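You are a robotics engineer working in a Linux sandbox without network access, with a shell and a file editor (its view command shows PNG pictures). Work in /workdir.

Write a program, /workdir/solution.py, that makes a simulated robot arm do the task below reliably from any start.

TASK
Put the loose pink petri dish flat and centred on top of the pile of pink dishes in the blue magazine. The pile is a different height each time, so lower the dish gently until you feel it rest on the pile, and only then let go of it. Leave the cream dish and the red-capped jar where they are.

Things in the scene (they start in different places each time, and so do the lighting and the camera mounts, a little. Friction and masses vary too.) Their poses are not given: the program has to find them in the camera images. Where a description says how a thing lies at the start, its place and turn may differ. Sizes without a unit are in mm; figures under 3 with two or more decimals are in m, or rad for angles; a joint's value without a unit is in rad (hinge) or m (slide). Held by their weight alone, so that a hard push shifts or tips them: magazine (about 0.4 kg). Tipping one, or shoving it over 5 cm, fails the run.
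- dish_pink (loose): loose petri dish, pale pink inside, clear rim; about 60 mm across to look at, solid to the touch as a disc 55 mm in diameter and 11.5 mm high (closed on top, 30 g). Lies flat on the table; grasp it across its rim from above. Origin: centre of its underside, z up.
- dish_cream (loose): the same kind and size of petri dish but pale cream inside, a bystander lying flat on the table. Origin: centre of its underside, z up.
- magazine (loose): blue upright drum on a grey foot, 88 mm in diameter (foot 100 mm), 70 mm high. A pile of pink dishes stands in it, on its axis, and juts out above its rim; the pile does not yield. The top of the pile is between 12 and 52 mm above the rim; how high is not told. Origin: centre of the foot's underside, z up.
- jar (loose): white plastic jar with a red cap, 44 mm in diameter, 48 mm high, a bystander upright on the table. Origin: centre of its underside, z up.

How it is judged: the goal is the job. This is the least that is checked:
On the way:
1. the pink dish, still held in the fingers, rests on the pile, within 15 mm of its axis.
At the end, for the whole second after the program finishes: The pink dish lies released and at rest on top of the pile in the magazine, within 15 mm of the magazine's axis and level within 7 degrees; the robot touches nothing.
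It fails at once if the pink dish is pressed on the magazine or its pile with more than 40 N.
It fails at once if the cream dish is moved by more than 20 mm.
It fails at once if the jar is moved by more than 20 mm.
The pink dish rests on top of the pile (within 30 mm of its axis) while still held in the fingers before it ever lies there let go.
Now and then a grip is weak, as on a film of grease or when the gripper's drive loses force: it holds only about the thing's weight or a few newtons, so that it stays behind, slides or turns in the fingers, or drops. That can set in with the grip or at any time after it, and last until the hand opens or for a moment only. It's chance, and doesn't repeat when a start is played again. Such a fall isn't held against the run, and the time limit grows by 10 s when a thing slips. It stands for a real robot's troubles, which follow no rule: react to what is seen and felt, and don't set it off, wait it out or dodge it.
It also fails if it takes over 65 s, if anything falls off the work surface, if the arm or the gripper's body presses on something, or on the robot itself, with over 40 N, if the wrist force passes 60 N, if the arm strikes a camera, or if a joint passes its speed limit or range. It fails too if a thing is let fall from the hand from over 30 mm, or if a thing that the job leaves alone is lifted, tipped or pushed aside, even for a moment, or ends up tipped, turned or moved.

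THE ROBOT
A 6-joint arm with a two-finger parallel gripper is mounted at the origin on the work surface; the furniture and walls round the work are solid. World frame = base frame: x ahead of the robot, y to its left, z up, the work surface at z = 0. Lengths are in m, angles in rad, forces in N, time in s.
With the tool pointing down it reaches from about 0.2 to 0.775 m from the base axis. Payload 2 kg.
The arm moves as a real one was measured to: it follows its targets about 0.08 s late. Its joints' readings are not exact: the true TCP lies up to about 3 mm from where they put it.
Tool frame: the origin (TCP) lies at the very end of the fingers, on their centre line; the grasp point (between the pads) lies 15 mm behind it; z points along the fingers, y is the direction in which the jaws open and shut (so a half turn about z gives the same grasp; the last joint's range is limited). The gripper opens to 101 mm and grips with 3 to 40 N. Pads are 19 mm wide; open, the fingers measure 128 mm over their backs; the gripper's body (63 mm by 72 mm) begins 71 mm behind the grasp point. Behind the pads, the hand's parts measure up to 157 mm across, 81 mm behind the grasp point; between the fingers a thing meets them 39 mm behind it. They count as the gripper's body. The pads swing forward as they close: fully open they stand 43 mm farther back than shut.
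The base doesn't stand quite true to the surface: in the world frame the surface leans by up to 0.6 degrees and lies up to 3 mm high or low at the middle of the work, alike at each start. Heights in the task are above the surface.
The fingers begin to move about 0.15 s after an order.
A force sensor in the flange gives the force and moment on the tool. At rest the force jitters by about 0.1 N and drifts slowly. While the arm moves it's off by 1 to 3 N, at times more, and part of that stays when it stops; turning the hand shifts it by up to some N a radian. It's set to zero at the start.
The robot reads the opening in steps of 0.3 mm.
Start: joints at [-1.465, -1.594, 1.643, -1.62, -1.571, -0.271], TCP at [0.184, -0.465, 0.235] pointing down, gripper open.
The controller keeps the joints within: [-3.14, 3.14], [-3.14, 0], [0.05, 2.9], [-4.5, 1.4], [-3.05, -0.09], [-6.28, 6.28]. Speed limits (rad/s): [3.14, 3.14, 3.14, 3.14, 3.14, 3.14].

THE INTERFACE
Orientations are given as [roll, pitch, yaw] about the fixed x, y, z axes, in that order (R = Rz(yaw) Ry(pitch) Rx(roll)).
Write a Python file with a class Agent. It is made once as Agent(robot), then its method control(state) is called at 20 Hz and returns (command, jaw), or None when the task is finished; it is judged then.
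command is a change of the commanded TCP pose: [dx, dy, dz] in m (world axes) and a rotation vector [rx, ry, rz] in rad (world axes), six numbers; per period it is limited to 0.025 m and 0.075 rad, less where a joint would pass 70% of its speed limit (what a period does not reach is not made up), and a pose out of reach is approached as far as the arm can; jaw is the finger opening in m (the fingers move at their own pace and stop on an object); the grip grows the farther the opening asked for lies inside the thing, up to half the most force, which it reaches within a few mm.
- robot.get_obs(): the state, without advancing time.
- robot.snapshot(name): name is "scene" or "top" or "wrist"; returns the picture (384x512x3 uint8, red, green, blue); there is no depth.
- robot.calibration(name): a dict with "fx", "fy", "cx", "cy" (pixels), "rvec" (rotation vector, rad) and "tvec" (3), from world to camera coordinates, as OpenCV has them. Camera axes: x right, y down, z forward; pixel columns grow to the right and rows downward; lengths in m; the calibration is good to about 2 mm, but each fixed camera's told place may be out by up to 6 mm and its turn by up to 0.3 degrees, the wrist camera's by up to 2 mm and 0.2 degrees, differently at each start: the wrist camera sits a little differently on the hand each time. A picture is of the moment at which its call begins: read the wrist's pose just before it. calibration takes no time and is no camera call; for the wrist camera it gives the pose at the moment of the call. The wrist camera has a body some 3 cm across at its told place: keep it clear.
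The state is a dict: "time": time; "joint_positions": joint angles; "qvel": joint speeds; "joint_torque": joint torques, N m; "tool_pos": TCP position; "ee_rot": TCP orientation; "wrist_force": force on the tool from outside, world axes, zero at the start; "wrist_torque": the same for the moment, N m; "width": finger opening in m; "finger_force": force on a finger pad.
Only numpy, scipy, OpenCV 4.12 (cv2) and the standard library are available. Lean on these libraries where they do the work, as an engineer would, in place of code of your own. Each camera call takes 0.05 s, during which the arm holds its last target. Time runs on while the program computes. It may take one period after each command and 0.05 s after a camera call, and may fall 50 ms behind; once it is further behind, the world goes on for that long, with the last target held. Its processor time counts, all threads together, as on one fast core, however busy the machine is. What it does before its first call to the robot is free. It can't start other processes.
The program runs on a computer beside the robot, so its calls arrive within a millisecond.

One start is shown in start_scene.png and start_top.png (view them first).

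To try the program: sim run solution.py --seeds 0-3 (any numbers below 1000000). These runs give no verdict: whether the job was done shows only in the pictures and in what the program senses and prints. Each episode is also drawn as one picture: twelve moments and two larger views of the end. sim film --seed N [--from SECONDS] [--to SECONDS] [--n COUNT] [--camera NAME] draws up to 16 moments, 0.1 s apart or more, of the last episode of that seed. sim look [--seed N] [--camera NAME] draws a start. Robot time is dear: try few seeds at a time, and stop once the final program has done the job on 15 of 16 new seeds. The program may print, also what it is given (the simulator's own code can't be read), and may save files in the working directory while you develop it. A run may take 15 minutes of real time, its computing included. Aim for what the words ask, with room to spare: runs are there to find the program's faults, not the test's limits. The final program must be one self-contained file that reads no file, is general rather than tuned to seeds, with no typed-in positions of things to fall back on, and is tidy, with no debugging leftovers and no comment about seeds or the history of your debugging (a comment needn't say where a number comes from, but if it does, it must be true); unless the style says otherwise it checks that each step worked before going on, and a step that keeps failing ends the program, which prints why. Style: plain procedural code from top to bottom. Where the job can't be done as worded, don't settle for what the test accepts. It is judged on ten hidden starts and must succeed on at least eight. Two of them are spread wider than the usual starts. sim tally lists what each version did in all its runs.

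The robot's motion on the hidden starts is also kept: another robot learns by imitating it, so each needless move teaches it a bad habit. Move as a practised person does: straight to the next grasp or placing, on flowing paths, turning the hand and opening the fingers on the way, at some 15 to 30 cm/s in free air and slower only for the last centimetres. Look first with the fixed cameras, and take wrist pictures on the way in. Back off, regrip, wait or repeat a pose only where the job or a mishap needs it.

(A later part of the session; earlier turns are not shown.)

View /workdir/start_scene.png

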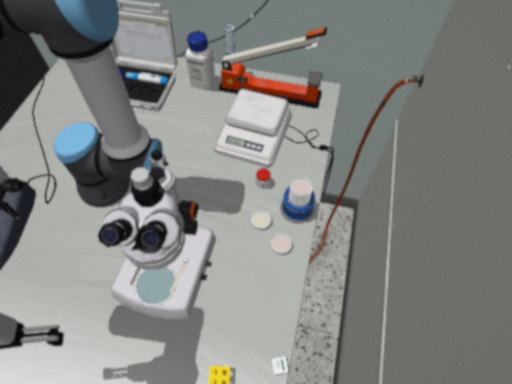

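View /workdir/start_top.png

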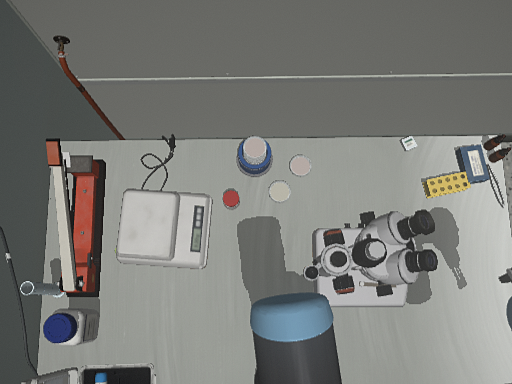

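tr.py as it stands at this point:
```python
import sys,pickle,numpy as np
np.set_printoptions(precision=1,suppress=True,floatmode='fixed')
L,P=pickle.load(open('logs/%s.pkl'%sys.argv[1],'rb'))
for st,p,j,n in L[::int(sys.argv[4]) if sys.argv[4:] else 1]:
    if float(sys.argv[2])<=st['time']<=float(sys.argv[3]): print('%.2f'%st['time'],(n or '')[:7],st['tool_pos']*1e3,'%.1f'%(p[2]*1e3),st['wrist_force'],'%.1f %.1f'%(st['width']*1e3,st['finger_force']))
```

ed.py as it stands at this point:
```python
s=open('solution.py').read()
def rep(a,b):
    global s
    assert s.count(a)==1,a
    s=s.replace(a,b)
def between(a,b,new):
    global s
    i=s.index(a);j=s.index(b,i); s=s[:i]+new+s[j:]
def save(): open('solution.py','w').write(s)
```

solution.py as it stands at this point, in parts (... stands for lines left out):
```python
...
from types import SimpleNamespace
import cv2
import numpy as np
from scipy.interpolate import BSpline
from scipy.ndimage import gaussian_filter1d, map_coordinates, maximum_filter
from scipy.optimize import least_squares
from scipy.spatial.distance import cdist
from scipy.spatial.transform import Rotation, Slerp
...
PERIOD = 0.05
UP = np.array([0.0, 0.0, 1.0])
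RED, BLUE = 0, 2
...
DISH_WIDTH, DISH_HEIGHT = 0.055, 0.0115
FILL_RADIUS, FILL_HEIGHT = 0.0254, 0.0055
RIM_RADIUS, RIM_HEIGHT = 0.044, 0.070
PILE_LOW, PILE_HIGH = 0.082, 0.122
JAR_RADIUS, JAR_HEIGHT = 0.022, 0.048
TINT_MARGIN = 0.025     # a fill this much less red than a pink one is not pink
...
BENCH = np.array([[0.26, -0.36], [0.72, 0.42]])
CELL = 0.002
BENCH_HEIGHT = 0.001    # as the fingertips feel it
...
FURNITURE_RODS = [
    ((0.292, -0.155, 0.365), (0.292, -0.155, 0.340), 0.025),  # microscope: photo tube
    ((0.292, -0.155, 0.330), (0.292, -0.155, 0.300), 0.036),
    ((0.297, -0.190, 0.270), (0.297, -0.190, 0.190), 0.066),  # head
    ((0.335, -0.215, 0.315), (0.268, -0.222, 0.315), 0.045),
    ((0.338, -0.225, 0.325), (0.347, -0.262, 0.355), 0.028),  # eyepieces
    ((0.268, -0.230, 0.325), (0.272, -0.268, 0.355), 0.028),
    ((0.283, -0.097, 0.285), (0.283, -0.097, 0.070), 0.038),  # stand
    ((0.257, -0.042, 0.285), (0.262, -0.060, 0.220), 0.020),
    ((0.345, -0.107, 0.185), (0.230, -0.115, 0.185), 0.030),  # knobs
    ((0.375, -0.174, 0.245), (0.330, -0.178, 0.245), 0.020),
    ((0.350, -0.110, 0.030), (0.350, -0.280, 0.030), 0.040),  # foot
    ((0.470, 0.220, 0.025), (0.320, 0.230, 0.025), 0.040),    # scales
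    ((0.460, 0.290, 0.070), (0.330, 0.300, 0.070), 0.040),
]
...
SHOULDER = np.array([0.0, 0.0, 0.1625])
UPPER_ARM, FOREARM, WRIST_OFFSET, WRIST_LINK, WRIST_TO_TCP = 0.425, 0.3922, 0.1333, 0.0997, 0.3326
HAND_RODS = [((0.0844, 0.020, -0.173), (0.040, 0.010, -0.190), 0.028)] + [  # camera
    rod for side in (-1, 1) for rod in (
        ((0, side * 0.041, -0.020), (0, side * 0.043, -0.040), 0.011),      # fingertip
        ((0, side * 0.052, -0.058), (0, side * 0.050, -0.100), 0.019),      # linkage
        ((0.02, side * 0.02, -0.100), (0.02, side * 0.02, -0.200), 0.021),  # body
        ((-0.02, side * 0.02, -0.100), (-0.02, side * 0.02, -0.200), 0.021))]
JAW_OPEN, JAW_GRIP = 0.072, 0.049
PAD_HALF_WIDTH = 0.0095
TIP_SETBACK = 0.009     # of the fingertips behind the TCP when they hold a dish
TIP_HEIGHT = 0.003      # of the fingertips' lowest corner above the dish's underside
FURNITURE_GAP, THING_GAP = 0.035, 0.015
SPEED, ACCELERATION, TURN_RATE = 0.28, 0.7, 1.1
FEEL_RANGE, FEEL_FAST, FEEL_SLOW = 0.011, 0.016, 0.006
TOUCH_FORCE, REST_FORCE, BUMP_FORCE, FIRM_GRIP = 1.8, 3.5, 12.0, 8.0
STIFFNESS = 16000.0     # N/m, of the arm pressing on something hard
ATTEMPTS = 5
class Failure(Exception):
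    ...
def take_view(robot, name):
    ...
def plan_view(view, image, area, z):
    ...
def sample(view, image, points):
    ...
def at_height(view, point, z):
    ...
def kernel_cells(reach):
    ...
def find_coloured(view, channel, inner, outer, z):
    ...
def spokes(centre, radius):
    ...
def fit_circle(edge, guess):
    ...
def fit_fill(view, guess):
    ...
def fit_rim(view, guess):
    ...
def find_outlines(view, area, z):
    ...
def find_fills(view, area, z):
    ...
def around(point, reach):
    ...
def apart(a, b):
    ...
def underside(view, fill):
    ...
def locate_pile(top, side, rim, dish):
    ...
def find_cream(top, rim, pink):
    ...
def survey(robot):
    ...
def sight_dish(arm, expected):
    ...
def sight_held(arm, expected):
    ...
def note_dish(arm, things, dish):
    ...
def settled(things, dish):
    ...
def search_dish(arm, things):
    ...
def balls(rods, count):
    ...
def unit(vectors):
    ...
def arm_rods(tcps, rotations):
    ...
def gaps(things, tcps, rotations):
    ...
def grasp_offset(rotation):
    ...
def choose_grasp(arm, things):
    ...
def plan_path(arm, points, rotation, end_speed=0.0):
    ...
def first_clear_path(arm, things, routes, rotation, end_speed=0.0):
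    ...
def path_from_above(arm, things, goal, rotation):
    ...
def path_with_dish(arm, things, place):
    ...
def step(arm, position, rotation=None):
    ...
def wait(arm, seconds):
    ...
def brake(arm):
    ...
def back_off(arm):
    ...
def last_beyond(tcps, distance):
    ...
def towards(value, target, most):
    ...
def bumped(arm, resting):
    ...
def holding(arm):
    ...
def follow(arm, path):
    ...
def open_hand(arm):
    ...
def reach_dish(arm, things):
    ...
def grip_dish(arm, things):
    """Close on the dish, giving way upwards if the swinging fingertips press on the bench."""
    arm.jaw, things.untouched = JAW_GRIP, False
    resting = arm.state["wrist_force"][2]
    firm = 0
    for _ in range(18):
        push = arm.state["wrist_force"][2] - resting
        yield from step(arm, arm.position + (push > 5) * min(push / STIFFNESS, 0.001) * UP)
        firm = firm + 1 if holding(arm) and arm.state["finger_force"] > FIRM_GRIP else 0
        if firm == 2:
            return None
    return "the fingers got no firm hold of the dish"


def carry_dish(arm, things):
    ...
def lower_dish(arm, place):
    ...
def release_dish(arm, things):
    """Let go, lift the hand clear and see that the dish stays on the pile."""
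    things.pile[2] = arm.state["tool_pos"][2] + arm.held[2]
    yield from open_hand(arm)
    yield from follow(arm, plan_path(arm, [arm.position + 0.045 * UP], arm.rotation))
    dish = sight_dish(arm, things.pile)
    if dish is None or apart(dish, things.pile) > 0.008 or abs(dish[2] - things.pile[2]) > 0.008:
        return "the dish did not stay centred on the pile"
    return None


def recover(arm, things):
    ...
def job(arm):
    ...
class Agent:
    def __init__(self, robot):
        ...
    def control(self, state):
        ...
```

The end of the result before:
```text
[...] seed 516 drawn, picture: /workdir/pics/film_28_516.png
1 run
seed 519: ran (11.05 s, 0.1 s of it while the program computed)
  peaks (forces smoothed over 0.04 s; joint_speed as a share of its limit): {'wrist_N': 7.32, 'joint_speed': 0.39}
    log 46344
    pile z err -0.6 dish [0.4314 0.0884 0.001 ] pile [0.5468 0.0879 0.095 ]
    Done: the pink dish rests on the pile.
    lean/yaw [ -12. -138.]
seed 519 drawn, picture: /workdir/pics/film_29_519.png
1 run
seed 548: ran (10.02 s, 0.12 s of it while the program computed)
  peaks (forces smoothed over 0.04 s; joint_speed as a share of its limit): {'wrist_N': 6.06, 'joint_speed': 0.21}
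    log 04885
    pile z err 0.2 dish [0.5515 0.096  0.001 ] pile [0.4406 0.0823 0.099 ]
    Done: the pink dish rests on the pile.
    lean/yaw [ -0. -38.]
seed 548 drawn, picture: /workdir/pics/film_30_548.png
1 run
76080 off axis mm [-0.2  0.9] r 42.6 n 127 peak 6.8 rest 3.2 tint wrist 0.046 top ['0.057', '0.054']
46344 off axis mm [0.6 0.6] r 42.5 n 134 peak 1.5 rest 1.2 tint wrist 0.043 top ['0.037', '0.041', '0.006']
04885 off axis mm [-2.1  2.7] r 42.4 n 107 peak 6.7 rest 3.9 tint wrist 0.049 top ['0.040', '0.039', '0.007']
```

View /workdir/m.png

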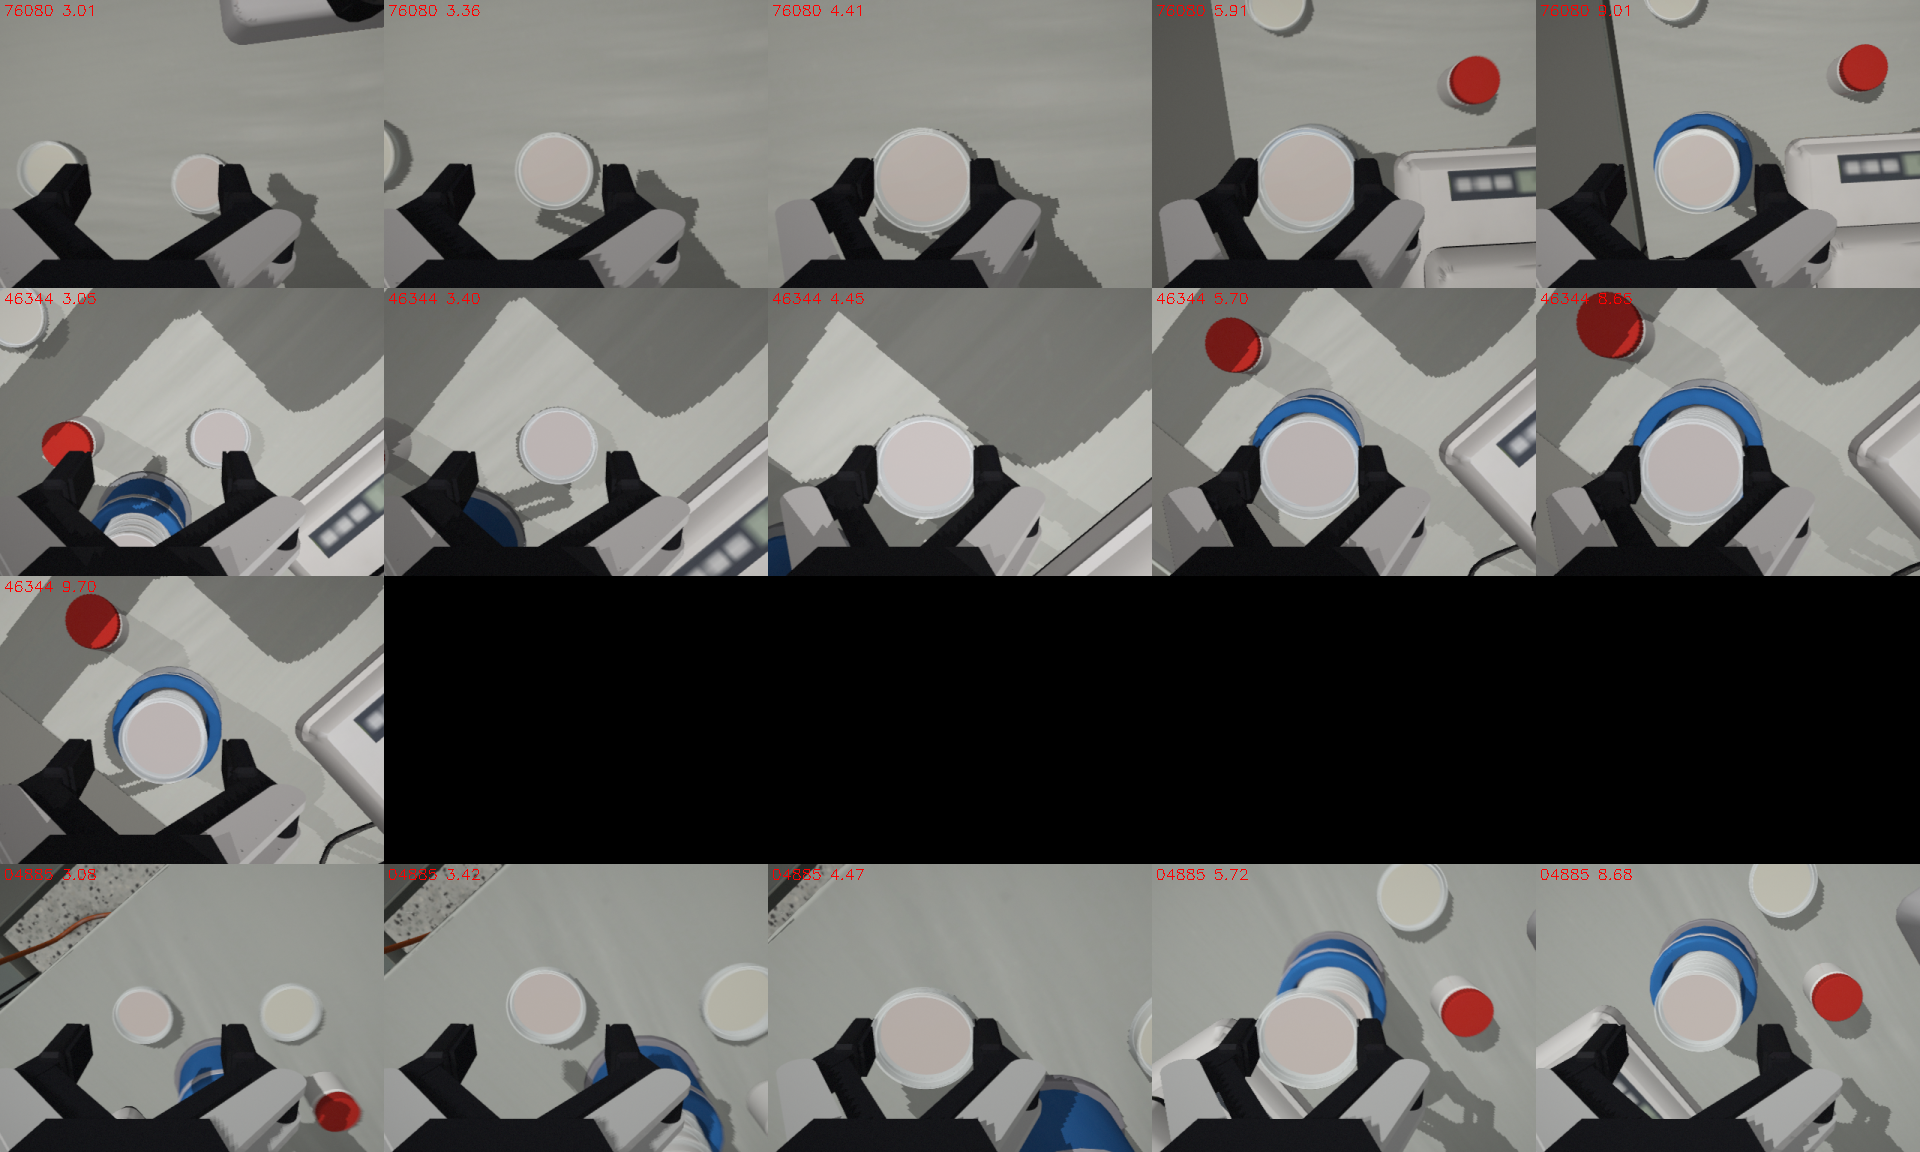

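```bash
cd /workdir; python3 tr.py 46344 4.2 9.3 4; awk 'length>104' solution.py; grep -n "print(" solution.py; python3 -m pyflakes solution.py 2>&1 | head; sed -n '1,/^# -* moving/p' solution.py
```

```text
4.30 grip_di [428.4  85.7  -2.8] -2.8 [ 0.4 -0.0 -0.3] 60.8 0.0
4.55 carry_d [428.4  85.7  -2.0] 1.4 [ 0.4  0.3 -0.3] 53.7 20.5
4.75 carry_d [428.2  85.7   8.7] 28.2 [-0.1 -0.1 -2.8] 53.7 20.5
4.95 carry_d [428.8  85.7  45.5] 78.4 [-0.7 -0.2 -0.8] 53.7 20.5
5.15 carry_d [436.5  85.7  93.8] 111.7 [-0.3 -0.4  0.2] 53.7 20.5
5.35 carry_d [460.0  85.4 118.6] 125.8 [-1.0 -0.5 -0.7] 53.7 20.5
5.55 carry_d [506.3  84.7 126.4] 124.3 [ 0.4 -0.5 -0.3] 54.2 9.4
5.80 carry_d [538.8  84.2 120.1] 114.1 [-0.3  0.1  0.3] 54.5 6.0
6.00 carry_d [544.1  84.1 110.1] 105.4 [ 0.8  0.8 -0.8] 54.5 6.0
6.20 lower_d [544.4  84.1 103.5] 101.4 [ 0.2  0.0 -0.2] 54.5 6.0
6.40 lower_d [544.4  84.1 100.2] 98.3 [0.3 0.4 0.0] 54.5 6.0
6.60 lower_d [544.4  84.1  97.4] 96.1 [0.4 0.6 0.1] 54.5 6.0
6.80 lower_d [544.4  84.1  95.5] 94.7 [-0.1  0.2 -0.4] 54.5 6.0
7.00 lower_d [544.4  84.1  94.2] 93.5 [-0.1  0.2 -0.0] 54.5 6.0
7.20 lower_d [544.4  84.1  93.0] 92.3 [ 0.8 -0.1 -0.3] 54.5 6.0
7.40 lower_d [544.4  84.1  91.9] 91.1 [-0.2  0.4  1.0] 54.5 6.2
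7.60 lower_d [544.4  84.1  90.7] 89.9 [0.4 0.1 0.7] 54.5 6.0
7.80 lower_d [544.4  84.1  89.5] 88.7 [0.6 0.3 1.3] 54.5 6.0
8.00 lower_d [544.4  84.1  88.3] 87.5 [ 0.1 -0.1  1.2] 54.5 6.0
8.20 lower_d [544.5  84.1  87.1] 86.3 [ 0.6 -0.1  1.3] 54.5 6.0
8.40 lower_d [544.6  84.0  86.0] 85.1 [ 1.1 -0.7  1.3] 54.5 6.0
8.60 lower_d [544.6  84.0  84.8] 83.9 [ 1.2 -0.8  1.1] 54.5 6.0
8.85 release [544.6  84.0  84.0] 83.9 [ 1.1 -1.1  1.2] 54.5 6.0
9.05 release [544.3  84.1  84.5] 90.9 [ 0.7 -0.1 -0.4] 71.9 0.0
9.25 release [544.3  84.1  99.5] 112.6 [ 0.3  0.7 -1.1] 71.9 0.0
    elbow = SHOULDER + (ahead * span + np.sqrt(UPPER_ARM ** 2 - ahead ** 2) * np.cross(span, left)) / length
693:            print("Done: the pink dish rests on the pile.")
695:        print(f"Attempt {attempt + 1}: {mishap}.")
715:            print(f"Stopped: {failure}.")
"""Put the loose pink petri dish on the pile in the blue magazine.

The fixed cameras find the things and the wrist camera corrects the aim on the
way in. The hand leans about its jaw axis as far as the forearm needs to clear
the microscope, and keeps that lean while it carries, so the dish stays level.
The dish is lowered until the wrist feels the pile, and only then let go.
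Units are m, rad, N and s.
"""
from types import SimpleNamespace

import cv2
import numpy as np
from scipy.interpolate import BSpline
from scipy.ndimage import gaussian_filter1d, map_coordinates, maximum_filter
from scipy.optimize import least_squares
from scipy.spatial.distance import cdist
from scipy.spatial.transform import Rotation, Slerp

cv2.setNumThreads(1)

PERIOD = 0.05
UP = np.array([0.0, 0.0, 1.0])
RED, BLUE = 0, 2

# The things. A dish is located by the centre of the top of its coloured fill.
DISH_WIDTH, DISH_HEIGHT = 0.055, 0.0115
FILL_RADIUS, FILL_HEIGHT = 0.0254, 0.0055
RIM_RADIUS, RIM_HEIGHT = 0.044, 0.070
PILE_LOW, PILE_HIGH = 0.082, 0.122
JAR_RADIUS, JAR_HEIGHT = 0.022, 0.048
TINT_MARGIN = 0.025     # a fill this much less red than a pink one is not pink

# The part of the bench that is searched, and the grid it is drawn on.
BENCH = np.array([[0.26, -0.36], [0.72, 0.42]])
CELL = 0.002
BENCH_HEIGHT = 0.001    # as the fingertips feel it

# The fixed furniture beside the work, as rods (end, end, radius).
FURNITURE_RODS = [
    ((0.292, -0.155, 0.365), (0.292, -0.155, 0.340), 0.025),  # microscope: photo tube
    ((0.292, -0.155, 0.330), (0.292, -0.155, 0.300), 0.036),
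    ((0.297, -0.190, 0.270), (0.297, -0.190, 0.190), 0.066),  # head
    ((0.335, -0.215, 0.315), (0.268, -0.222, 0.315), 0.045),
    ((0.338, -0.225, 0.325), (0.347, -0.262, 0.355), 0.028),  # eyepieces
    ((0.268, -0.230, 0.325), (0.272, -0.268, 0.355), 0.028),
    ((0.283, -0.097, 0.285), (0.283, -0.097, 0.070), 0.038),  # stand
    ((0.257, -0.042, 0.285), (0.262, -0.060, 0.220), 0.020),
    ((0.345, -0.107, 0.185), (0.230, -0.115, 0.185), 0.030),  # knobs
    ((0.375, -0.174, 0.245), (0.330, -0.178, 0.245), 0.020),
    ((0.350, -0.110, 0.030), (0.350, -0.280, 0.030), 0.040),  # foot
    ((0.470, 0.220, 0.025), (0.320, 0.230, 0.025), 0.040),    # scales
    ((0.460, 0.290, 0.070), (0.330, 0.300, 0.070), 0.040),
]

# The arm (a UR5e) and the hand.
SHOULDER = np.array([0.0, 0.0, 0.1625])
UPPER_ARM, FOREARM, WRIST_OFFSET, WRIST_LINK, WRIST_TO_TCP = 0.425, 0.3922, 0.1333, 0.0997, 0.3326
HAND_RODS = [((0.0844, 0.020, -0.173), (0.040, 0.010, -0.190), 0.028)] + [  # camera
    rod for side in (-1, 1) for rod in (
        ((0, side * 0.041, -0.020), (0, side * 0.043, -0.040), 0.011),      # fingertip
        ((0, side * 0.052, -0.058), (0, side * 0.050, -0.100), 0.019),      # linkage
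        ((0.02, side * 0.02, -0.100), (0.02, side * 0.02, -0.200), 0.021),  # body
        ((-0.02, side * 0.02, -0.100), (-0.02, side * 0.02, -0.200), 0.021))]
JAW_OPEN, JAW_GRIP = 0.072, 0.049
PAD_HALF_WIDTH = 0.0095
TIP_SETBACK = 0.009     # of the fingertips behind the TCP when they hold a dish
TIP_HEIGHT = 0.003      # of the fingertips' lowest corner above the dish's underside

FURNITURE_GAP, THING_GAP = 0.035, 0.015
SPEED, ACCELERATION, TURN_RATE = 0.28, 0.7, 1.1
FEEL_RANGE, FEEL_FAST, FEEL_SLOW = 0.011, 0.016, 0.006
TOUCH_FORCE, REST_FORCE, BUMP_FORCE, FIRM_GRIP = 1.8, 3.5, 12.0, 8.0
STIFFNESS = 16000.0     # N/m, of the arm pressing on something hard
ATTEMPTS = 5


class Failure(Exception):
    """The job cannot go on; the message says why."""


# ---------------------------------------------------------------- seeing

def take_view(robot, name):
    """A picture with its projection matrix, its viewpoint and its redness."""
    cal = robot.calibration(name)
    rgb = robot.snapshot(name).astype(np.float32)
    turn = Rotation.from_rotvec(cal["rvec"]).as_matrix()
    lens = np.array([[cal["fx"], 0, cal["cx"]], [0, cal["fy"], cal["cy"]], [0, 0, 1]])
    redness = 2 * (rgb[..., 0] - rgb[..., 1]) / np.maximum(rgb[..., 0] + rgb[..., 1], 100)
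    return SimpleNamespace(rgb=rgb, redness=redness, eye=-turn.T @ cal["tvec"],
                           matrix=lens @ np.c_[turn, cal["tvec"]])


def plan_view(view, image, area, z):
    """The image redrawn on the level plane z: rows along x, columns along y."""
    grid = np.array([[0, CELL, area[0, 0]], [CELL, 0, area[0, 1]], [0, 0, z], [0, 0, 1]])
    rows, columns = np.round((area[1] - area[0]) / CELL).astype(int)
    return cv2.warpPerspective(image, view.matrix @ grid, (columns, rows),
                               flags=cv2.WARP_INVERSE_MAP | cv2.INTER_LINEAR)


def sample(view, image, points):
    """The image's values at world points."""
    u, v, w = np.moveaxis(points @ view.matrix[:, :3].T + view.matrix[:, 3], -1, 0)
    return map_coordinates(image, [v / w, u / w], order=1)


def at_height(view, point, z):
    """Where the line of sight through a point meets the level plane z."""
    return view.eye + (point - view.eye) * (z - view.eye[2]) / (point[2] - view.eye[2])


def kernel_cells(reach):
    """The cells round a point as complex offsets x + iy."""
    steps = np.arange(-round(reach / CELL), round(reach / CELL) + 1) * CELL
    return steps[:, None] + 1j * steps


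def find_coloured(view, channel, inner, outer, z):
    """The centre of a strongly coloured ring or disc at height z, or None."""
    rgb = plan_view(view, view.rgb, BENCH, z)
    mask = (rgb[..., channel] > 1.4 * rgb[..., 2 - channel] + 5) \
        & (rgb[..., channel] > 1.2 * rgb[..., 1])
    radius = abs(kernel_cells(outer + 0.024))
    ring = (radius >= inner) & (radius <= outer)
    rest = (radius < inner - 0.01) | (radius > outer + 0.015)
    score = cv2.filter2D(mask.astype(np.float32), -1, ring / ring.sum() - rest / rest.sum())
    _, best, _, (column, row) = cv2.minMaxLoc(score)
    return np.r_[BENCH[0] + CELL * np.array([row, column]), z] if best > 0.35 else None


def spokes(centre, radius):
    """Points (spoke, step, xyz) on level spokes that cross a circle."""
    angles = np.linspace(0, 2 * np.pi, 72, endpoint=False)
    rays = np.c_[np.cos(angles), np.sin(angles), 0 * angles]
    return centre + rays[:, None] * (radius + np.linspace(-0.010, 0.010, 81))[:, None]


def fit_circle(edge, guess):
    """The level circle that most of the edge points lie on, or None."""
    if len(edge) < 30:
        return None
    start = np.r_[guess[:2], np.median(np.linalg.norm(edge - guess, axis=1))]
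    fit = least_squares(lambda c: np.linalg.norm(edge[:, :2] - c[:2], axis=1) - c[2], start,
                        loss="cauchy", f_scale=0.0005, max_nfev=20)
    if np.sum(abs(fit.fun) < 0.0012) < 30:
        return None
    return SimpleNamespace(centre=np.r_[fit.x[:2], guess[2]], radius=fit.x[2])


def fit_fill(view, guess):
    """The circle and the tint of a dish's fill near the guess, or None."""
    points = spokes(guess, FILL_RADIUS)
    tint = np.median(sample(view, view.redness, (guess + points) / 2))
    profiles = np.clip(sample(view, view.redness, points), tint - 0.06, tint + 0.02)
    blur = 8 * np.linalg.norm(guess - view.eye)
    fall = -gaussian_filter1d(gaussian_filter1d(profiles, 1, axis=0, mode="wrap"),
                              blur, axis=1, order=1, mode="nearest")
    edge = np.arange(len(points)), fall.argmax(axis=1)
    at_finger = maximum_filter(sample(view, view.rgb[..., BLUE], points) < 35, size=(1, 9))
    fill = fit_circle(points[edge][~at_finger[edge] & (fall[edge] * blur > 0.006)], guess)
    if fill:
        fill.tint = tint
    return fill


def fit_rim(view, guess):
    """The centre of the outer edge of the magazine's blue rim, or None."""
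    points = spokes(guess, RIM_RADIUS)
    blueness = sample(view, view.rgb[..., BLUE] - view.rgb[..., RED], points)
    steepest = gaussian_filter1d(blueness, 4, axis=1, order=1, mode="nearest").argmin(axis=1)
    rim = fit_circle(points[np.arange(len(points)), steepest], guess)
    return rim.centre if rim else None


def find_outlines(view, area, z):
    """The centres of the dish-sized round outlines at about height z, clearest first."""
    cells = kernel_cells(0.036)
    ring = np.exp(-0.5 * ((abs(cells) - FILL_RADIUS - 0.001) / 0.002) ** 2)
    kernel = ring / ring.sum() * np.exp(2j * np.angle(cells))
    redness = plan_view(view, view.redness, area, z)
    brightness = np.log(plan_view(view, view.rgb, area, z)[..., 2] + 10)
    direction, strength = 0, 1
    for layer in (redness / 0.02, brightness / 0.08):
        layer = cv2.GaussianBlur(layer, None, 0.8)
        slope = cv2.Sobel(layer, -1, 0, 1) + 1j * cv2.Sobel(layer, -1, 1, 0)
        direction, strength = direction + slope ** 2, strength + abs(slope) ** 2
    score = cv2.filter2D(direction.real / strength, -1, kernel.real, borderType=cv2.BORDER_CONSTANT) \
        + cv2.filter2D(direction.imag / strength, -1, kernel.imag, borderType=cv2.BORDER_CONSTANT)
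    peaks = np.argwhere((score == maximum_filter(score, 21)) & (score > 0.5))
    return [np.r_[area[0] + CELL * peak, z]
            for peak in sorted(peaks, key=lambda peak: -score[tuple(peak)])]


def find_fills(view, area, z):
    """The fills of the dishes seen at about height z, clearest first."""
    fills = [fit_fill(view, centre) for centre in find_outlines(view, area, z)]
    return [fill for fill in fills
            if fill and abs(fill.radius - FILL_RADIUS) < 0.0035 and abs(fill.tint) < 0.25]


def around(point, reach):
    return np.array([point[:2] - reach, point[:2] + reach])


def apart(a, b):
    """The level distance between two points."""
    return np.linalg.norm(a[:2] - b[:2])


def underside(view, fill):
    """The centre of a dish's underside, its distance told by the size of its fill."""
    return view.eye + (fill.centre - view.eye) * FILL_RADIUS / fill.radius - FILL_HEIGHT * UP


def locate_pile(top, side, rim, dish):
    """The centre of the pile's top. In doubt its height errs upwards and is left to touch."""
    heights = np.linspace(PILE_LOW, PILE_HIGH, 81) - DISH_HEIGHT + FILL_HEIGHT
    from_top, from_side = ([fill.centre for fill in find_fills(view, around(rim, 0.08), heights.mean())
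                            if apart(fill.centre, rim) < 0.04] for view in (top, side))
    axis = fit_rim(top, rim)
    if axis is None or not from_top:
        return np.r_[rim[:2], BENCH_HEIGHT + PILE_HIGH]

    # Where the top camera's line of sight meets the axis: sure, but some mm too high.
    z = min(heights, key=lambda z: apart(at_height(top, from_top[0], z), axis))

    # Where both cameras' lines of sight meet: finer, but misled by glare. The loose
    # dish, whose height is known, shows by how much the cameras disagree.
    dish_from_side = find_fills(side, around(dish, 0.06), FILL_HEIGHT)
    if from_side and dish_from_side:
        mismatch = dish - dish_from_side[0].centre
        finer = min(heights, key=lambda z: apart(at_height(top, from_top[0], z),
                                                 at_height(side, from_side[0], z) + mismatch))
        if -0.009 < finer - z < 0:
            z = finer
    return np.r_[at_height(top, from_top[0], z)[:2], BENCH_HEIGHT + z - FILL_HEIGHT + DISH_HEIGHT]


def find_cream(top, rim, pink):
    """The other plain, pale disc, found by its outline since its tint can be the bench's."""
    for centre in find_outlines(top, BENCH, FILL_HEIGHT):
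        inside = spokes(centre, 0.012)
        brightness = sample(top, top.rgb[..., RED], inside)
        pale = abs(sample(top, top.redness, inside).mean()) < 0.25
        if pale and brightness.std() < 0.06 * brightness.mean() and apart(centre, pink) > 0.04 \
                and apart(at_height(top, centre, PILE_LOW), rim) > 0.06:
            return centre
    return None


def survey(robot):
    """Find the things with the two fixed cameras."""
    top, side = take_view(robot, "top"), take_view(robot, "scene")
    rim = find_coloured(top, BLUE, 0.032, RIM_RADIUS, RIM_HEIGHT)
    if rim is None:
        raise Failure("the magazine is not to be seen")
    stacked, loose = [], []
    for fill in find_fills(top, BENCH, FILL_HEIGHT):
        on_pile = apart(at_height(top, fill.centre, PILE_LOW), rim) < 0.04
        (stacked if on_pile else loose).append(fill)

    # Of two loose dishes the redder is the pink one; a single one must match the pile.
    loose = sorted(loose[:2], key=lambda fill: -fill.tint)
    if len(loose) < 2 and not (loose and stacked and loose[0].tint > stacked[0].tint - TINT_MARGIN):
        raise Failure("the pink dish is not to be seen")
    pink = loose[0]
    return SimpleNamespace(dish=np.r_[pink.centre[:2], BENCH_HEIGHT], tint=pink.tint, untouched=True,
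                           pile=locate_pile(top, side, rim, pink.centre),
                           cream=find_cream(top, rim, pink.centre),
                           jar=find_coloured(top, RED, 0.0, JAR_RADIUS, JAR_HEIGHT))


def sight_dish(arm, expected):
    """The underside of the dish that the wrist camera sees near the expected place, or None."""
    view = take_view(arm.robot, "wrist")
    fills = find_fills(view, around(expected, 0.06), expected[2] + FILL_HEIGHT)
    fill = fit_fill(view, fills[0].centre if fills else expected + FILL_HEIGHT * UP)
    if fill and np.linalg.norm(underside(view, fill) - expected) < 0.035:
        return underside(view, fill) - arm.depth_error * UP
    return None


def sight_held(arm, expected):
    """Where the held dish's underside is from the TCP, or None."""
    tcp = arm.robot.get_obs()["tool_pos"]
    dish = sight_dish(arm, tcp + expected)
    return None if dish is None else dish - tcp


def note_dish(arm, things, dish):
    """Take over the wrist camera's place for the dish.

    While the dish still lies where the survey saw it, the level difference is the
    fixed camera's error and applies to the other things as well, and the difference
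    in height is the wrist camera's.
    """
    if things.untouched:
        for other in (things.pile, things.cream, things.jar):
            if other is not None:
                other[:2] += dish[:2] - things.dish[:2]
        arm.depth_error += dish[2] - BENCH_HEIGHT
    things.dish = settled(things, dish)


def settled(things, dish):
    """The dish's place with the height of whatever it lies on there."""
    for support, radius, z in ((things.pile, 0.035, things.pile[2]),
                               (things.jar, JAR_RADIUS, BENCH_HEIGHT + JAR_HEIGHT),
                               (things.cream, DISH_WIDTH / 2, BENCH_HEIGHT + DISH_HEIGHT),
                               (things.cream, DISH_WIDTH - 0.004, BENCH_HEIGHT + DISH_HEIGHT / 2)):
        if support is not None and apart(dish, support) < radius:
            return np.r_[dish[:2], z]
    return np.r_[dish[:2], BENCH_HEIGHT]


def search_dish(arm, things):
    """Look for a stray pink dish with each camera in turn; its underside, or None."""
    for name in ("wrist", "top", "scene"):
        view = take_view(arm.robot, name)
        for fill in sorted(find_fills(view, BENCH, FILL_HEIGHT), key=lambda fill: -fill.tint):
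            on_pile = apart(at_height(view, fill.centre, things.pile[2]), things.pile) < 0.035
            at_cream = things.cream is not None and apart(fill.centre, things.cream) < 0.025
            if not on_pile and fill.tint > things.tint - TINT_MARGIN * (0.5 if at_cream else 1):
                return settled(things, fill.centre)
        if name == "wrist":
            # On the pile it stands higher than the pile's own top dish, or off its axis.
            for fill in find_fills(view, around(things.pile, 0.07), things.pile[2] + FILL_HEIGHT):
                dish = underside(view, fill) - arm.depth_error * UP
                if dish[2] > things.pile[2] - DISH_HEIGHT / 2 or apart(dish, things.pile) > 0.008:
                    return settled(things, dish)
    return None


# -------------------------------------------------------------- planning

def balls(rods, count):
    """Rods as rows of balls: centres (..., n, 3) and radii (n)."""
    centres = [np.linspace(a, b, count, axis=-2) for a, b, _ in rods]
    return np.concatenate(centres, axis=-2), np.repeat([rod[2] for rod in rods], count)


def unit(vectors):
    return vectors / np.linalg.norm(vectors, axis=-1, keepdims=True)


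def arm_rods(tcps, rotations):
    """The forearm and the wrist for each TCP pose."""
    along = rotations.apply(UP)
    wrist = tcps - WRIST_TO_TCP * along
    pan = np.arctan2(wrist[:, 1], wrist[:, 0]) - np.arcsin(WRIST_OFFSET / np.hypot(*wrist[:, :2].T))
    left = np.c_[-np.sin(pan), np.cos(pan), 0 * pan]
    outward = unit(np.cross(along, left))
    knuckle = wrist - WRIST_LINK * outward
    forearm_end = knuckle - WRIST_OFFSET * left
    span = forearm_end - SHOULDER
    length = np.linalg.norm(span, axis=1, keepdims=True)
    ahead = np.minimum((UPPER_ARM ** 2 - FOREARM ** 2 + length ** 2) / (2 * length), UPPER_ARM)
    elbow = SHOULDER + (ahead * span + np.sqrt(UPPER_ARM ** 2 - ahead ** 2) * np.cross(span, left)) / length
    return [((elbow + forearm_end) / 2, forearm_end, 0.042),
            (elbow, (elbow + forearm_end) / 2, 0.045),
            (forearm_end - 0.025 * left, knuckle, 0.047),
            (knuckle - 0.025 * outward, wrist, 0.047),
            (wrist, wrist + 0.12 * along, 0.047)]


def gaps(things, tcps, rotations):
    """For each TCP pose, the robot's distance from the furniture and from the things."""
    local, hand_radii = balls(HAND_RODS, 4)
    hand = tcps[:, None] + local @ rotations.inv().as_matrix()
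    links, link_radii = balls(arm_rods(tcps, rotations), 6)
    body, radii = np.concatenate([hand, links], axis=1), np.r_[hand_radii, link_radii]
    centres, sizes = balls(FURNITURE_RODS, 4)
    reach = (cdist(body.reshape(-1, 3), centres) - sizes).min(axis=1)
    from_furniture = (reach.reshape(len(tcps), -1) - radii).min(axis=1)

    drums = [(things.pile, 0.030, things.pile[2]), (things.pile, 0.045, RIM_HEIGHT),
             (things.pile, 0.050, 0.010), (things.jar, JAR_RADIUS, JAR_HEIGHT),
             (things.cream, 0.030, DISH_HEIGHT)]
    from_things = np.full(len(tcps), np.inf)
    for axis, radius, height in drums:
        if axis is not None:
            out = np.stack([np.linalg.norm(hand[..., :2] - axis[:2], axis=2) - radius,
                            hand[..., 2] - height])
            distance = np.linalg.norm(np.maximum(out, 0), axis=0) + np.minimum(out.max(axis=0), 0)
            from_things = np.minimum(from_things, (distance - hand_radii).min(axis=1))
    return from_furniture, from_things


def grasp_offset(rotation):
    """From a dish's underside to the TCP that grasps it with the hand turned so."""
    across, along = rotation.apply([1.0, 0, 0]), rotation.apply(UP)
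    to_tips = 0.010 * along * (1 - UP) + (TIP_HEIGHT + PAD_HALF_WIDTH * abs(across)) * UP
    return to_tips + TIP_SETBACK * along


def choose_grasp(arm, things):
    """The hand's orientation: as upright and as little turned as the surroundings allow."""
    turns, leans = (np.radians(grid.ravel()) for grid in
                    np.meshgrid(np.arange(-180, 180, 10), np.arange(0, 37, 4)))
    yaws = arm.rotation.as_euler("xyz")[2] + turns
    rotations = Rotation.from_euler("xyz", np.c_[np.full_like(yaws, np.pi), -leans, yaws])
    offsets = grasp_offset(rotations)
    furniture, neighbours = gaps(things, things.dish + offsets, rotations)
    furniture = np.minimum(furniture, gaps(things, things.pile + offsets, rotations)[0])
    shortfall = np.maximum(1 - furniture / FURNITURE_GAP, 0) ** 2 \
        + np.maximum(1 - neighbours / THING_GAP, 0) ** 2
    best = np.argmin(leans + 0.12 * abs(turns) + 4 * shortfall)
    if furniture[best] < 0.005 or neighbours[best] < 0:
        raise Failure("there is no room to grasp the dish where it lies")
    return rotations[best]


def plan_path(arm, points, rotation, end_speed=0.0):
    """Poses, one a period, on a smooth curve that the points pull along and that ends at the last."""
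    points = np.array([arm.position, *points])
    degree = min(3, len(points) - 1)
    knots = np.r_[[0] * degree, np.linspace(0, 1, len(points) - degree + 1), [1] * degree]
    curve = BSpline(knots, points, degree)(0.5 - 0.5 * np.cos(np.linspace(0, np.pi, 300)))
    pieces = np.linalg.norm(np.diff(curve, axis=0), axis=1) + 1e-9
    gone = np.r_[0, np.cumsum(pieces)]
    left = gone[-1] - gone
    bend = np.linalg.norm(np.gradient(np.gradient(curve, gone, axis=0), gone, axis=0), axis=1)
    limit = np.minimum(np.sqrt(ACCELERATION / (bend + 1e-6)), np.minimum(SPEED, 0.02 + 4 * left))
    limit[0], limit[-1] = 0.0, end_speed
    speed = np.sqrt((limit ** 2 + 2 * ACCELERATION * abs(gone[:, None] - gone)).min(axis=1))
    times = np.r_[0, np.cumsum(2 * pieces / (speed[1:] + speed[:-1]))]

    # The turn takes the first three quarters of the time.
    duration = max(times[-1], 2 * (rotation * arm.rotation.inv()).magnitude() / TURN_RATE)
    shares = np.linspace(0, 1, int(np.ceil(duration / PERIOD)) + 1)[1:]
    tcps = np.stack([np.interp(shares * times[-1], times, axis) for axis in curve.T], axis=1)
    turned = np.minimum(shares / 0.75, 1)
    turning = Slerp([0, 1], Rotation.concatenate([arm.rotation, rotation]))
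    return tcps, turning(np.minimum(turned ** 2 * (3 - 2 * turned), 1))


def first_clear_path(arm, things, routes, rotation, end_speed=0.0):
    """The first route that is no tighter on the way than it must be at its ends."""
    tried = []
    for points in routes:
        path = plan_path(arm, points, rotation, end_speed)
        furniture, neighbours = gaps(things, *path)
        if all(gap.min() > min(wanted, gap[0], gap[-1]) - 0.002
               for gap, wanted in ((furniture, FURNITURE_GAP), (neighbours, THING_GAP))):
            return path
        tried.append((min(furniture.min(), neighbours.min()), path))
    room, path = max(tried, key=lambda entry: entry[0])
    if room < 0:
        raise Failure("there is no free path for the arm")
    return path


def path_from_above(arm, things, goal, rotation):
    """A path that comes down on the goal, going round or over whatever is in the way."""
    start = arm.position
    over = goal + min(0.10, 0.04 + apart(start, goal)) * UP
    down = [over, (over + 2 * goal) / 3, goal]
    routes = []
    if apart(start, goal) > 0.25:
        for swing in np.arange(0, 0.25, 0.03):
            routes.append([start + 0.25 * (over - start) + swing * np.array([1.0, -0.4, 0.0]),
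                           start + 0.75 * (over - start) + swing * np.array([0.65, 0.0, 0.5]), *down])
    for lift in np.arange(0, 0.21, 0.04):
        z = over[2] + lift
        routes.append([np.r_[start[:2], max(z, start[2] + 0.001)], over + (lift + 0.001) * UP, *down])
    return first_clear_path(arm, things, routes, rotation)


def path_with_dish(arm, things, place):
    """An arc that keeps the held dish clear of the pile's edge and ends just above the place."""
    start, goal = arm.position, place + FEEL_RANGE * UP - arm.held
    headroom = min(0.025, 0.25 * apart(start, goal))
    routes = []
    for extra in (0.0, 0.02, 0.04):
        z = things.pile[2] + FEEL_RANGE - arm.held[2] + headroom + extra
        routes.append([np.r_[start[:2], (start[2] + z) / 2], np.r_[start[:2], z],
                       np.r_[goal[:2], z], goal + 0.5 * headroom * UP, goal])
    return first_clear_path(arm, things, routes, arm.rotation, FEEL_FAST)


# ---------------------------------------------------------------- moving
```

```bash
cd /workdir; python3 - <<'E'
from ed import *
rep('''    things.pile[2] = arm.state["tool_pos"][2] + arm.held[2]
''','''    felt = arm.state["tool_pos"] + arm.held
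    seen = sight_dish(arm, felt)
    things.pile[2] = felt[2] if seen is None else seen[2]
''')
between('    firm = 0\n','    return "the fingers got no firm','''    closed = 0
    for _ in range(30):
        push = arm.state["wrist_force"][2] - resting
        yield from step(arm, arm.position + (push > 5) * min(push / STIFFNESS, 0.001) * UP)
        closed += arm.state["width"] < DISH_WIDTH + 0.001
        if closed >= 2 and holding(arm) and arm.state["finger_force"] > FIRM_GRIP:
            return None
        if closed == 5:
            break
''')
rep('''    elbow = SHOULDER + (ahead * span + np.sqrt(UPPER_ARM ** 2 - ahead ** 2) * np.cross(span, left)) / length
''','''    above = np.sqrt(UPPER_ARM ** 2 - ahead ** 2)
    elbow = SHOULDER + (ahead * span + above * np.cross(span, left)) / length
''')
rep('    if room < 0:','    if room < min(0, furniture[0] - 0.002, neighbours[0] - 0.002):')
rep('area, z)[..., 2] + 10)','area, z)[..., BLUE] + 10)')
rep('''    direction, strength = 0, 1
''','''    # Squaring the complex slope makes an edge count whichever side is the brighter.
    direction, strength = 0, 1
''')
save()
E
sim run solution.py --seeds 1000-1007 | tee f1.txt | grep -v 'printed\|drawn'
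```

```text
seed 1000: ran (10.01 s, 0.11 s of it while the program computed)
  peaks (forces smoothed over 0.04 s; joint_speed as a share of its limit): {'wrist_N': 7.38, 'joint_speed': 0.31}
    Done: the pink dish rests on the pile.
seed 1001: ran (9.84 s, 0.09 s of it while the program computed)
  peaks (forces smoothed over 0.04 s; joint_speed as a share of its limit): {'wrist_N': 6.4, 'joint_speed': 0.31}
    Done: the pink dish rests on the pile.
seed 1002: ran (10.6 s, 0.1 s of it while the program computed)
  peaks (forces smoothed over 0.04 s; joint_speed as a share of its limit): {'wrist_N': 8.24, 'joint_speed': 0.41}
    Done: the pink dish rests on the pile.
seed 1003: ran (10.11 s, 0.11 s of it while the program computed)
  peaks (forces smoothed over 0.04 s; joint_speed as a share of its limit): {'wrist_N': 6.33, 'joint_speed': 0.41}
    Done: the pink dish rests on the pile.
seed 1004: ran (10.2 s, 0.1 s of it while the program computed)
  peaks (forces smoothed over 0.04 s; joint_speed as a share of its limit): {'wrist_N': 7.13, 'joint_speed': 0.26}
    Done: the pink dish rests on the pile.
seed 1005: ran (10.26 s, 0.11 s of it while the program computed)
  peaks (forces smoothed over 0.04 s; joint_speed as a share of its limit): {'wrist_N': 6.7, 'joint_speed': 0.25}
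    Done: the pink dish rests on the pile.
seed 1006: ran (9.97 s, 0.12 s of it while the program computed)
  peaks (forces smoothed over 0.04 s; joint_speed as a share of its limit): {'wrist_N': 6.35, 'joint_speed': 0.23}
    Done: the pink dish rests on the pile.
seed 1007: ran (9.54 s, 0.09 s of it while the program computed)
  peaks (forces smoothed over 0.04 s; joint_speed as a share of its limit): {'wrist_N': 6.36, 'joint_speed': 0.29}
    Done: the pink dish rests on the pile.
8 run
```

```bash
cd /workdir; sim run solution.py --seeds 1008-1015 | tee f2.txt | grep -v 'printed\|drawn'; python3 - <<'E'
import re,cv2,numpy as np,subprocess
fs=re.findall(r'seed (\d+) drawn, picture: (\S+)',open('f1.txt').read()+open('f2.txt').read());o=[]
for s,f in fs:
    st=cv2.imread(subprocess.run(['sim','look','--seed',s,'--camera','top'],capture_output=True,text=True).stdout.split()[-1])
    im=cv2.imread(f);w=cv2.resize(im[675:,:600],(360,270));t=cv2.resize(im[675:,600:],(512,384))
    c=lambda x:cv2.resize(x[90:270,160:370],(315,270))
    r=np.hstack([c(st),c(t),w]);cv2.putText(r,s,(4,18),0,.6,(0,255,255),2);o.append(r)
cv2.imwrite('m.png',np.vstack([np.hstack(o[i:i+2]) for i in range(0,16,2)]))
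E
sim tally
```

View /workdir/m.png

```text
seed 1008: ran (10.05 s, 0.1 s of it while the program computed)
  peaks (forces smoothed over 0.04 s; joint_speed as a share of its limit): {'wrist_N': 7.77, 'joint_speed': 0.33}
    Done: the pink dish rests on the pile.
seed 1009: ran (10.06 s, 0.11 s of it while the program computed)
  peaks (forces smoothed over 0.04 s; joint_speed as a share of its limit): {'wrist_N': 6.88, 'joint_speed': 0.31}
    Done: the pink dish rests on the pile.
seed 1010: ran (9.84 s, 0.09 s of it while the program computed)
  peaks (forces smoothed over 0.04 s; joint_speed as a share of its limit): {'wrist_N': 5.43, 'joint_speed': 0.42}
    Done: the pink dish rests on the pile.
seed 1011: ran (9.94 s, 0.09 s of it while the program computed)
  peaks (forces smoothed over 0.04 s; joint_speed as a share of its limit): {'wrist_N': 5.77, 'joint_speed': 0.4}
    Done: the pink dish rests on the pile.
seed 1012: ran (10.38 s, 0.08 s of it while the program computed)
  peaks (forces smoothed over 0.04 s; joint_speed as a share of its limit): {'wrist_N': 7.7, 'joint_speed': 0.21}
    Done: the pink dish rests on the pile.
seed 1013: ran (9.78 s, 0.08 s of it while the program computed)
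  peaks (forces smoothed over 0.04 s; joint_speed as a share of its limit): {'wrist_N': 5.41, 'joint_speed': 0.21}
    Done: the pink dish rests on the pile.
seed 1014: ran (9.7 s, 0.1 s of it while the program computed)
  peaks (forces smoothed over 0.04 s; joint_speed as a share of its limit): {'wrist_N': 6.22, 'joint_speed': 0.22}
    Done: the pink dish rests on the pile.
seed 1015: ran (9.79 s, 0.09 s of it while the program computed)
  peaks (forces smoothed over 0.04 s; joint_speed as a share of its limit): {'wrist_N': 6.47, 'joint_speed': 0.37}
    Done: the pink dish rests on the pile.
8 run
version 1, grab.py: 2 runs, on seeds 0-1; peak wrist force 0 N, highest fall 0 mm, largest shift of a thing to be left alone 0 mm
version 2, grab.py: 10 runs, on seeds 2-11; peak wrist force 0 N, highest fall 0 mm, largest shift of a thing to be left alone 0 mm
version 3, survey.py: 1 runs, on seeds 2; peak wrist force 19 N, highest fall 0 mm, largest shift of a thing to be left alone 0 mm
version 4, dev.py: 3 runs, on seeds 0-2; peak wrist force 10 N, highest fall 0 mm, largest shift of a thing to be left alone 0 mm
version 5, dev.py: 7 runs, on seeds 3-9; peak wrist force 12 N, highest fall 0 mm, largest shift of a thing to be left alone 0 mm
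version 6, dev.py: 1 runs, on seeds 10; peak wrist force 6 N, highest fall 1 mm, largest shift of a thing to be left alone 0 mm
version 7, dev.py: 1 runs, on seeds 11; peak wrist force 7 N, highest fall 45 mm, largest shift of a thing to be left alone 0 mm
version 8, dev.py: 1 runs, on seeds 12; peak wrist force 7 N, highest fall 100 mm, largest shift of a thing to be left alone 0 mm
version 9, dev.py: 1 runs, on seeds 13; peak wrist force 7 N, highest fall 22 mm, largest shift of a thing to be left alone 0 mm
version 10, dev.py: 3 runs, on seeds 516,519,548; peak wrist force 7 N, highest fall 0 mm, largest shift of a thing to be left alone 0 mm
version 11, solution.py as it stands: 16 runs, on seeds 1000-1015; peak wrist force 8 N, highest fall 0 mm, largest shift of a thing to be left alone 0 mm
```

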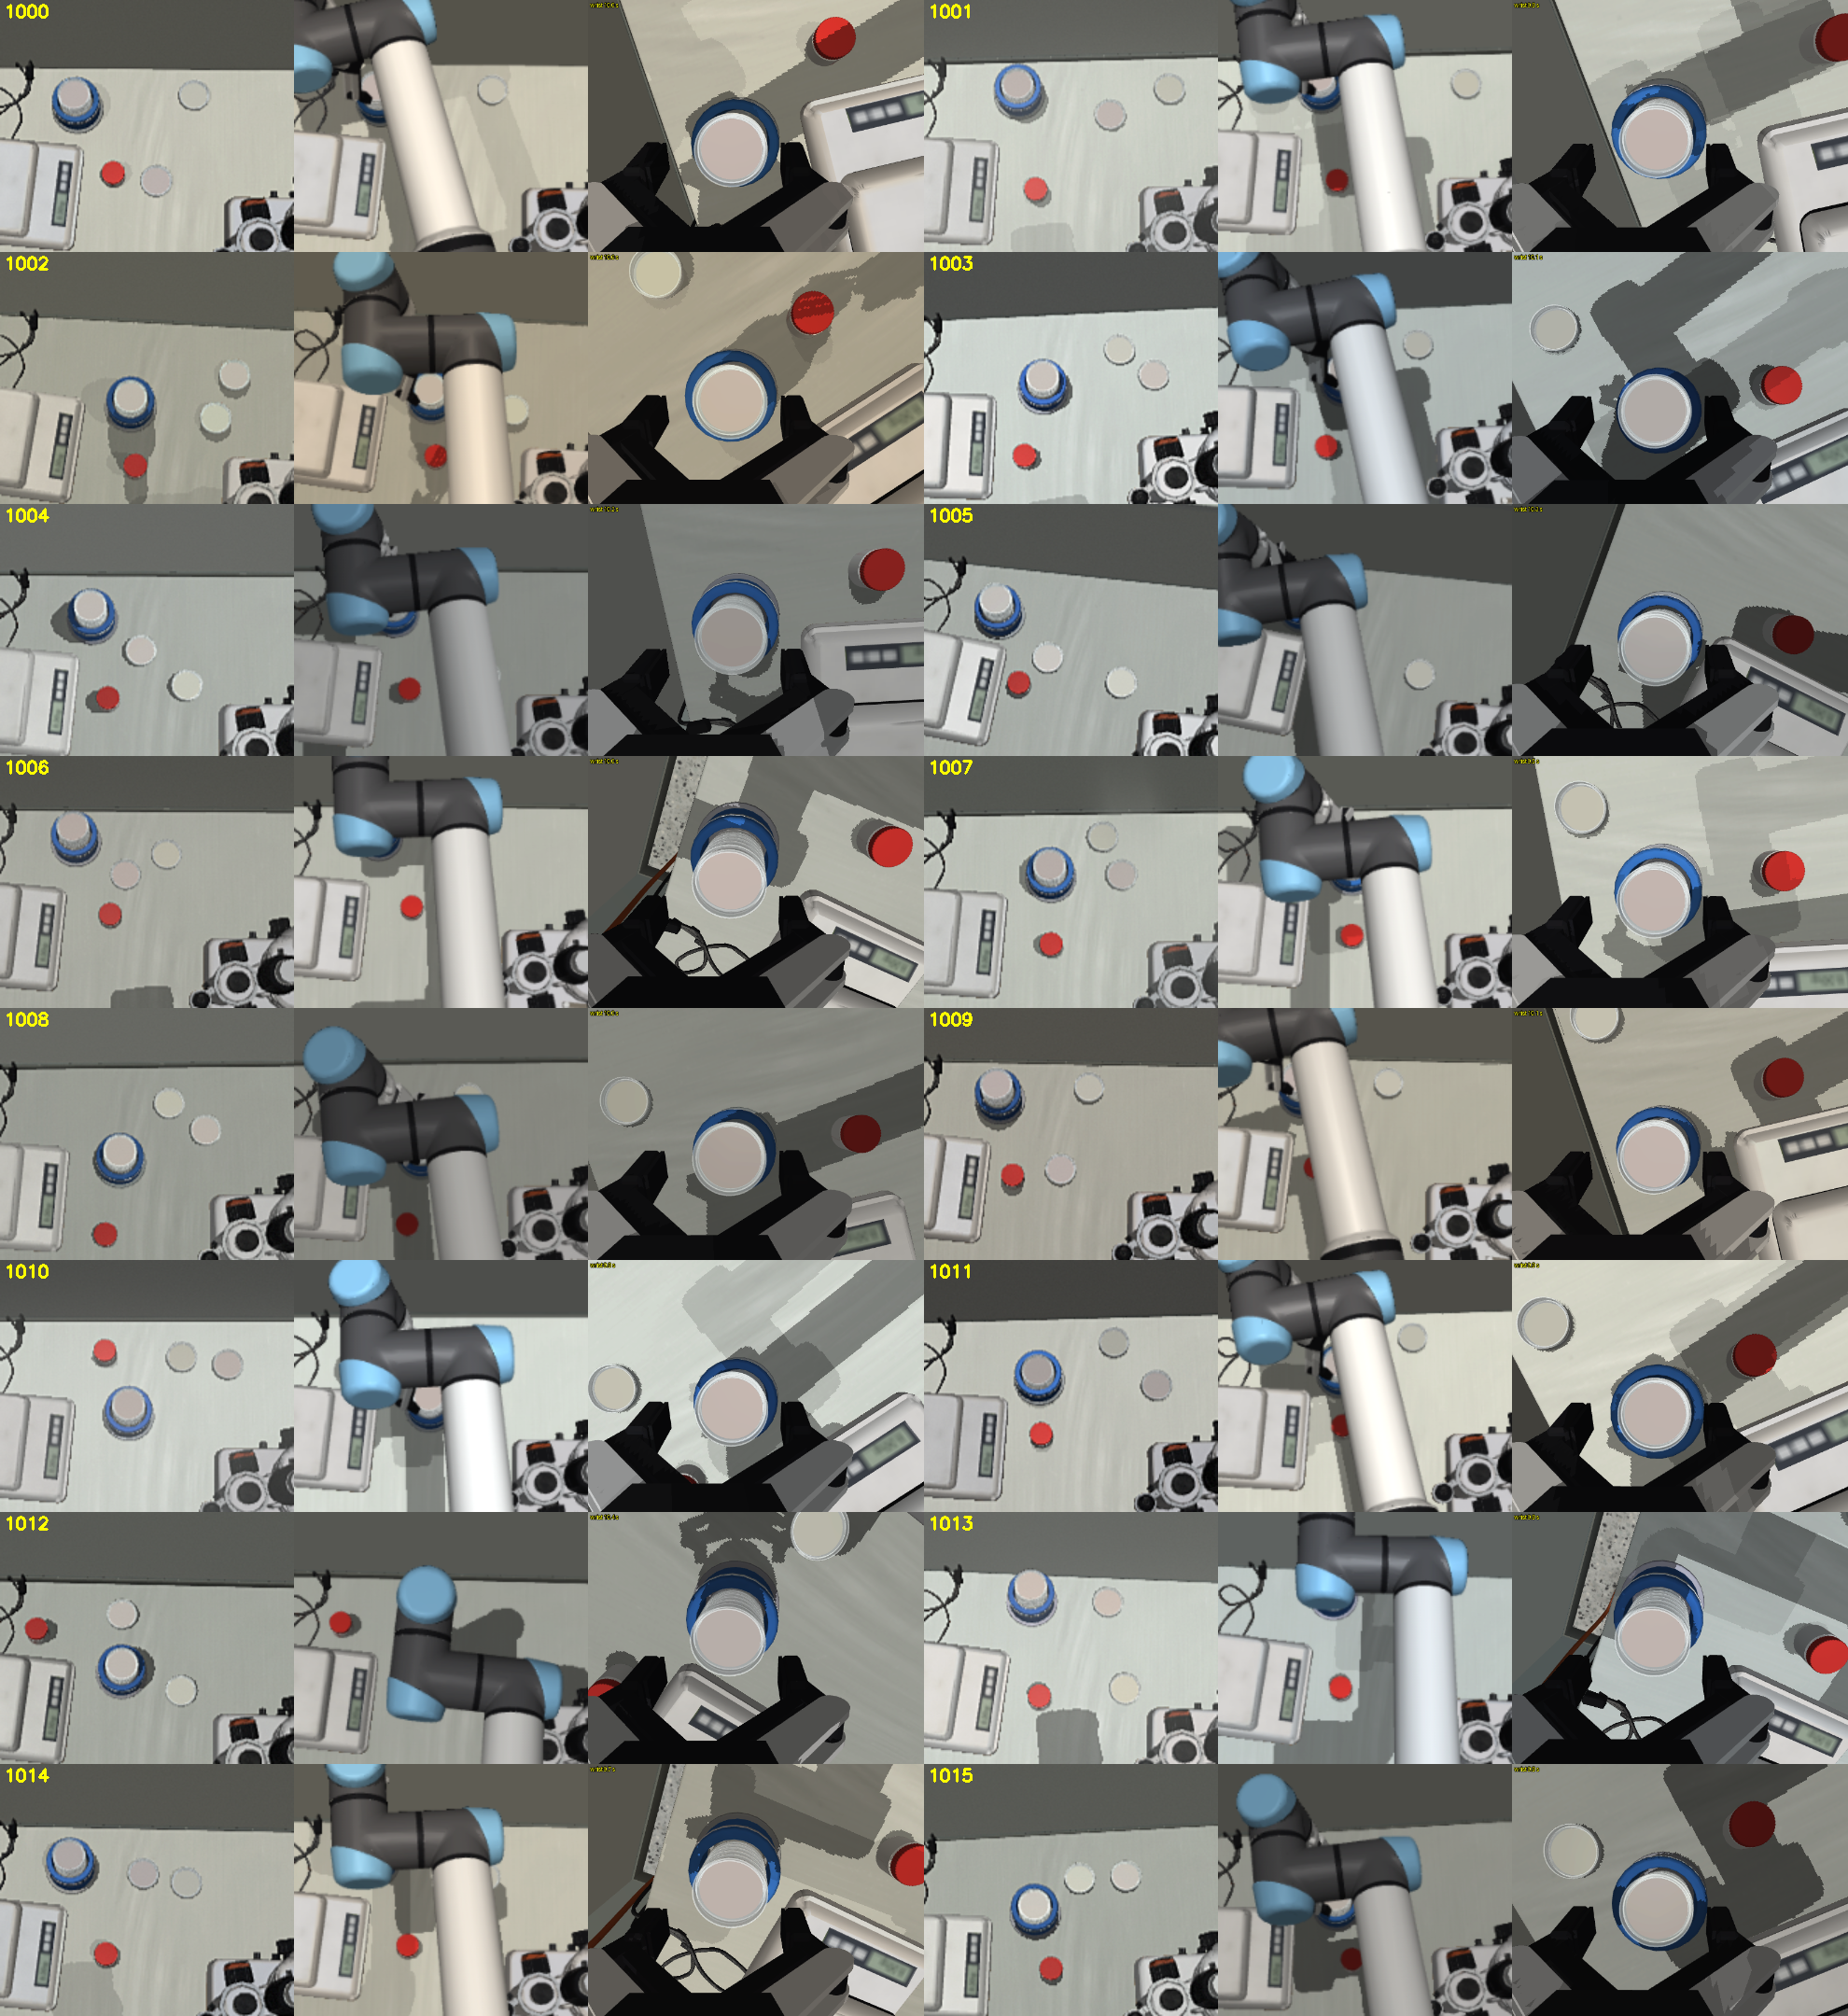

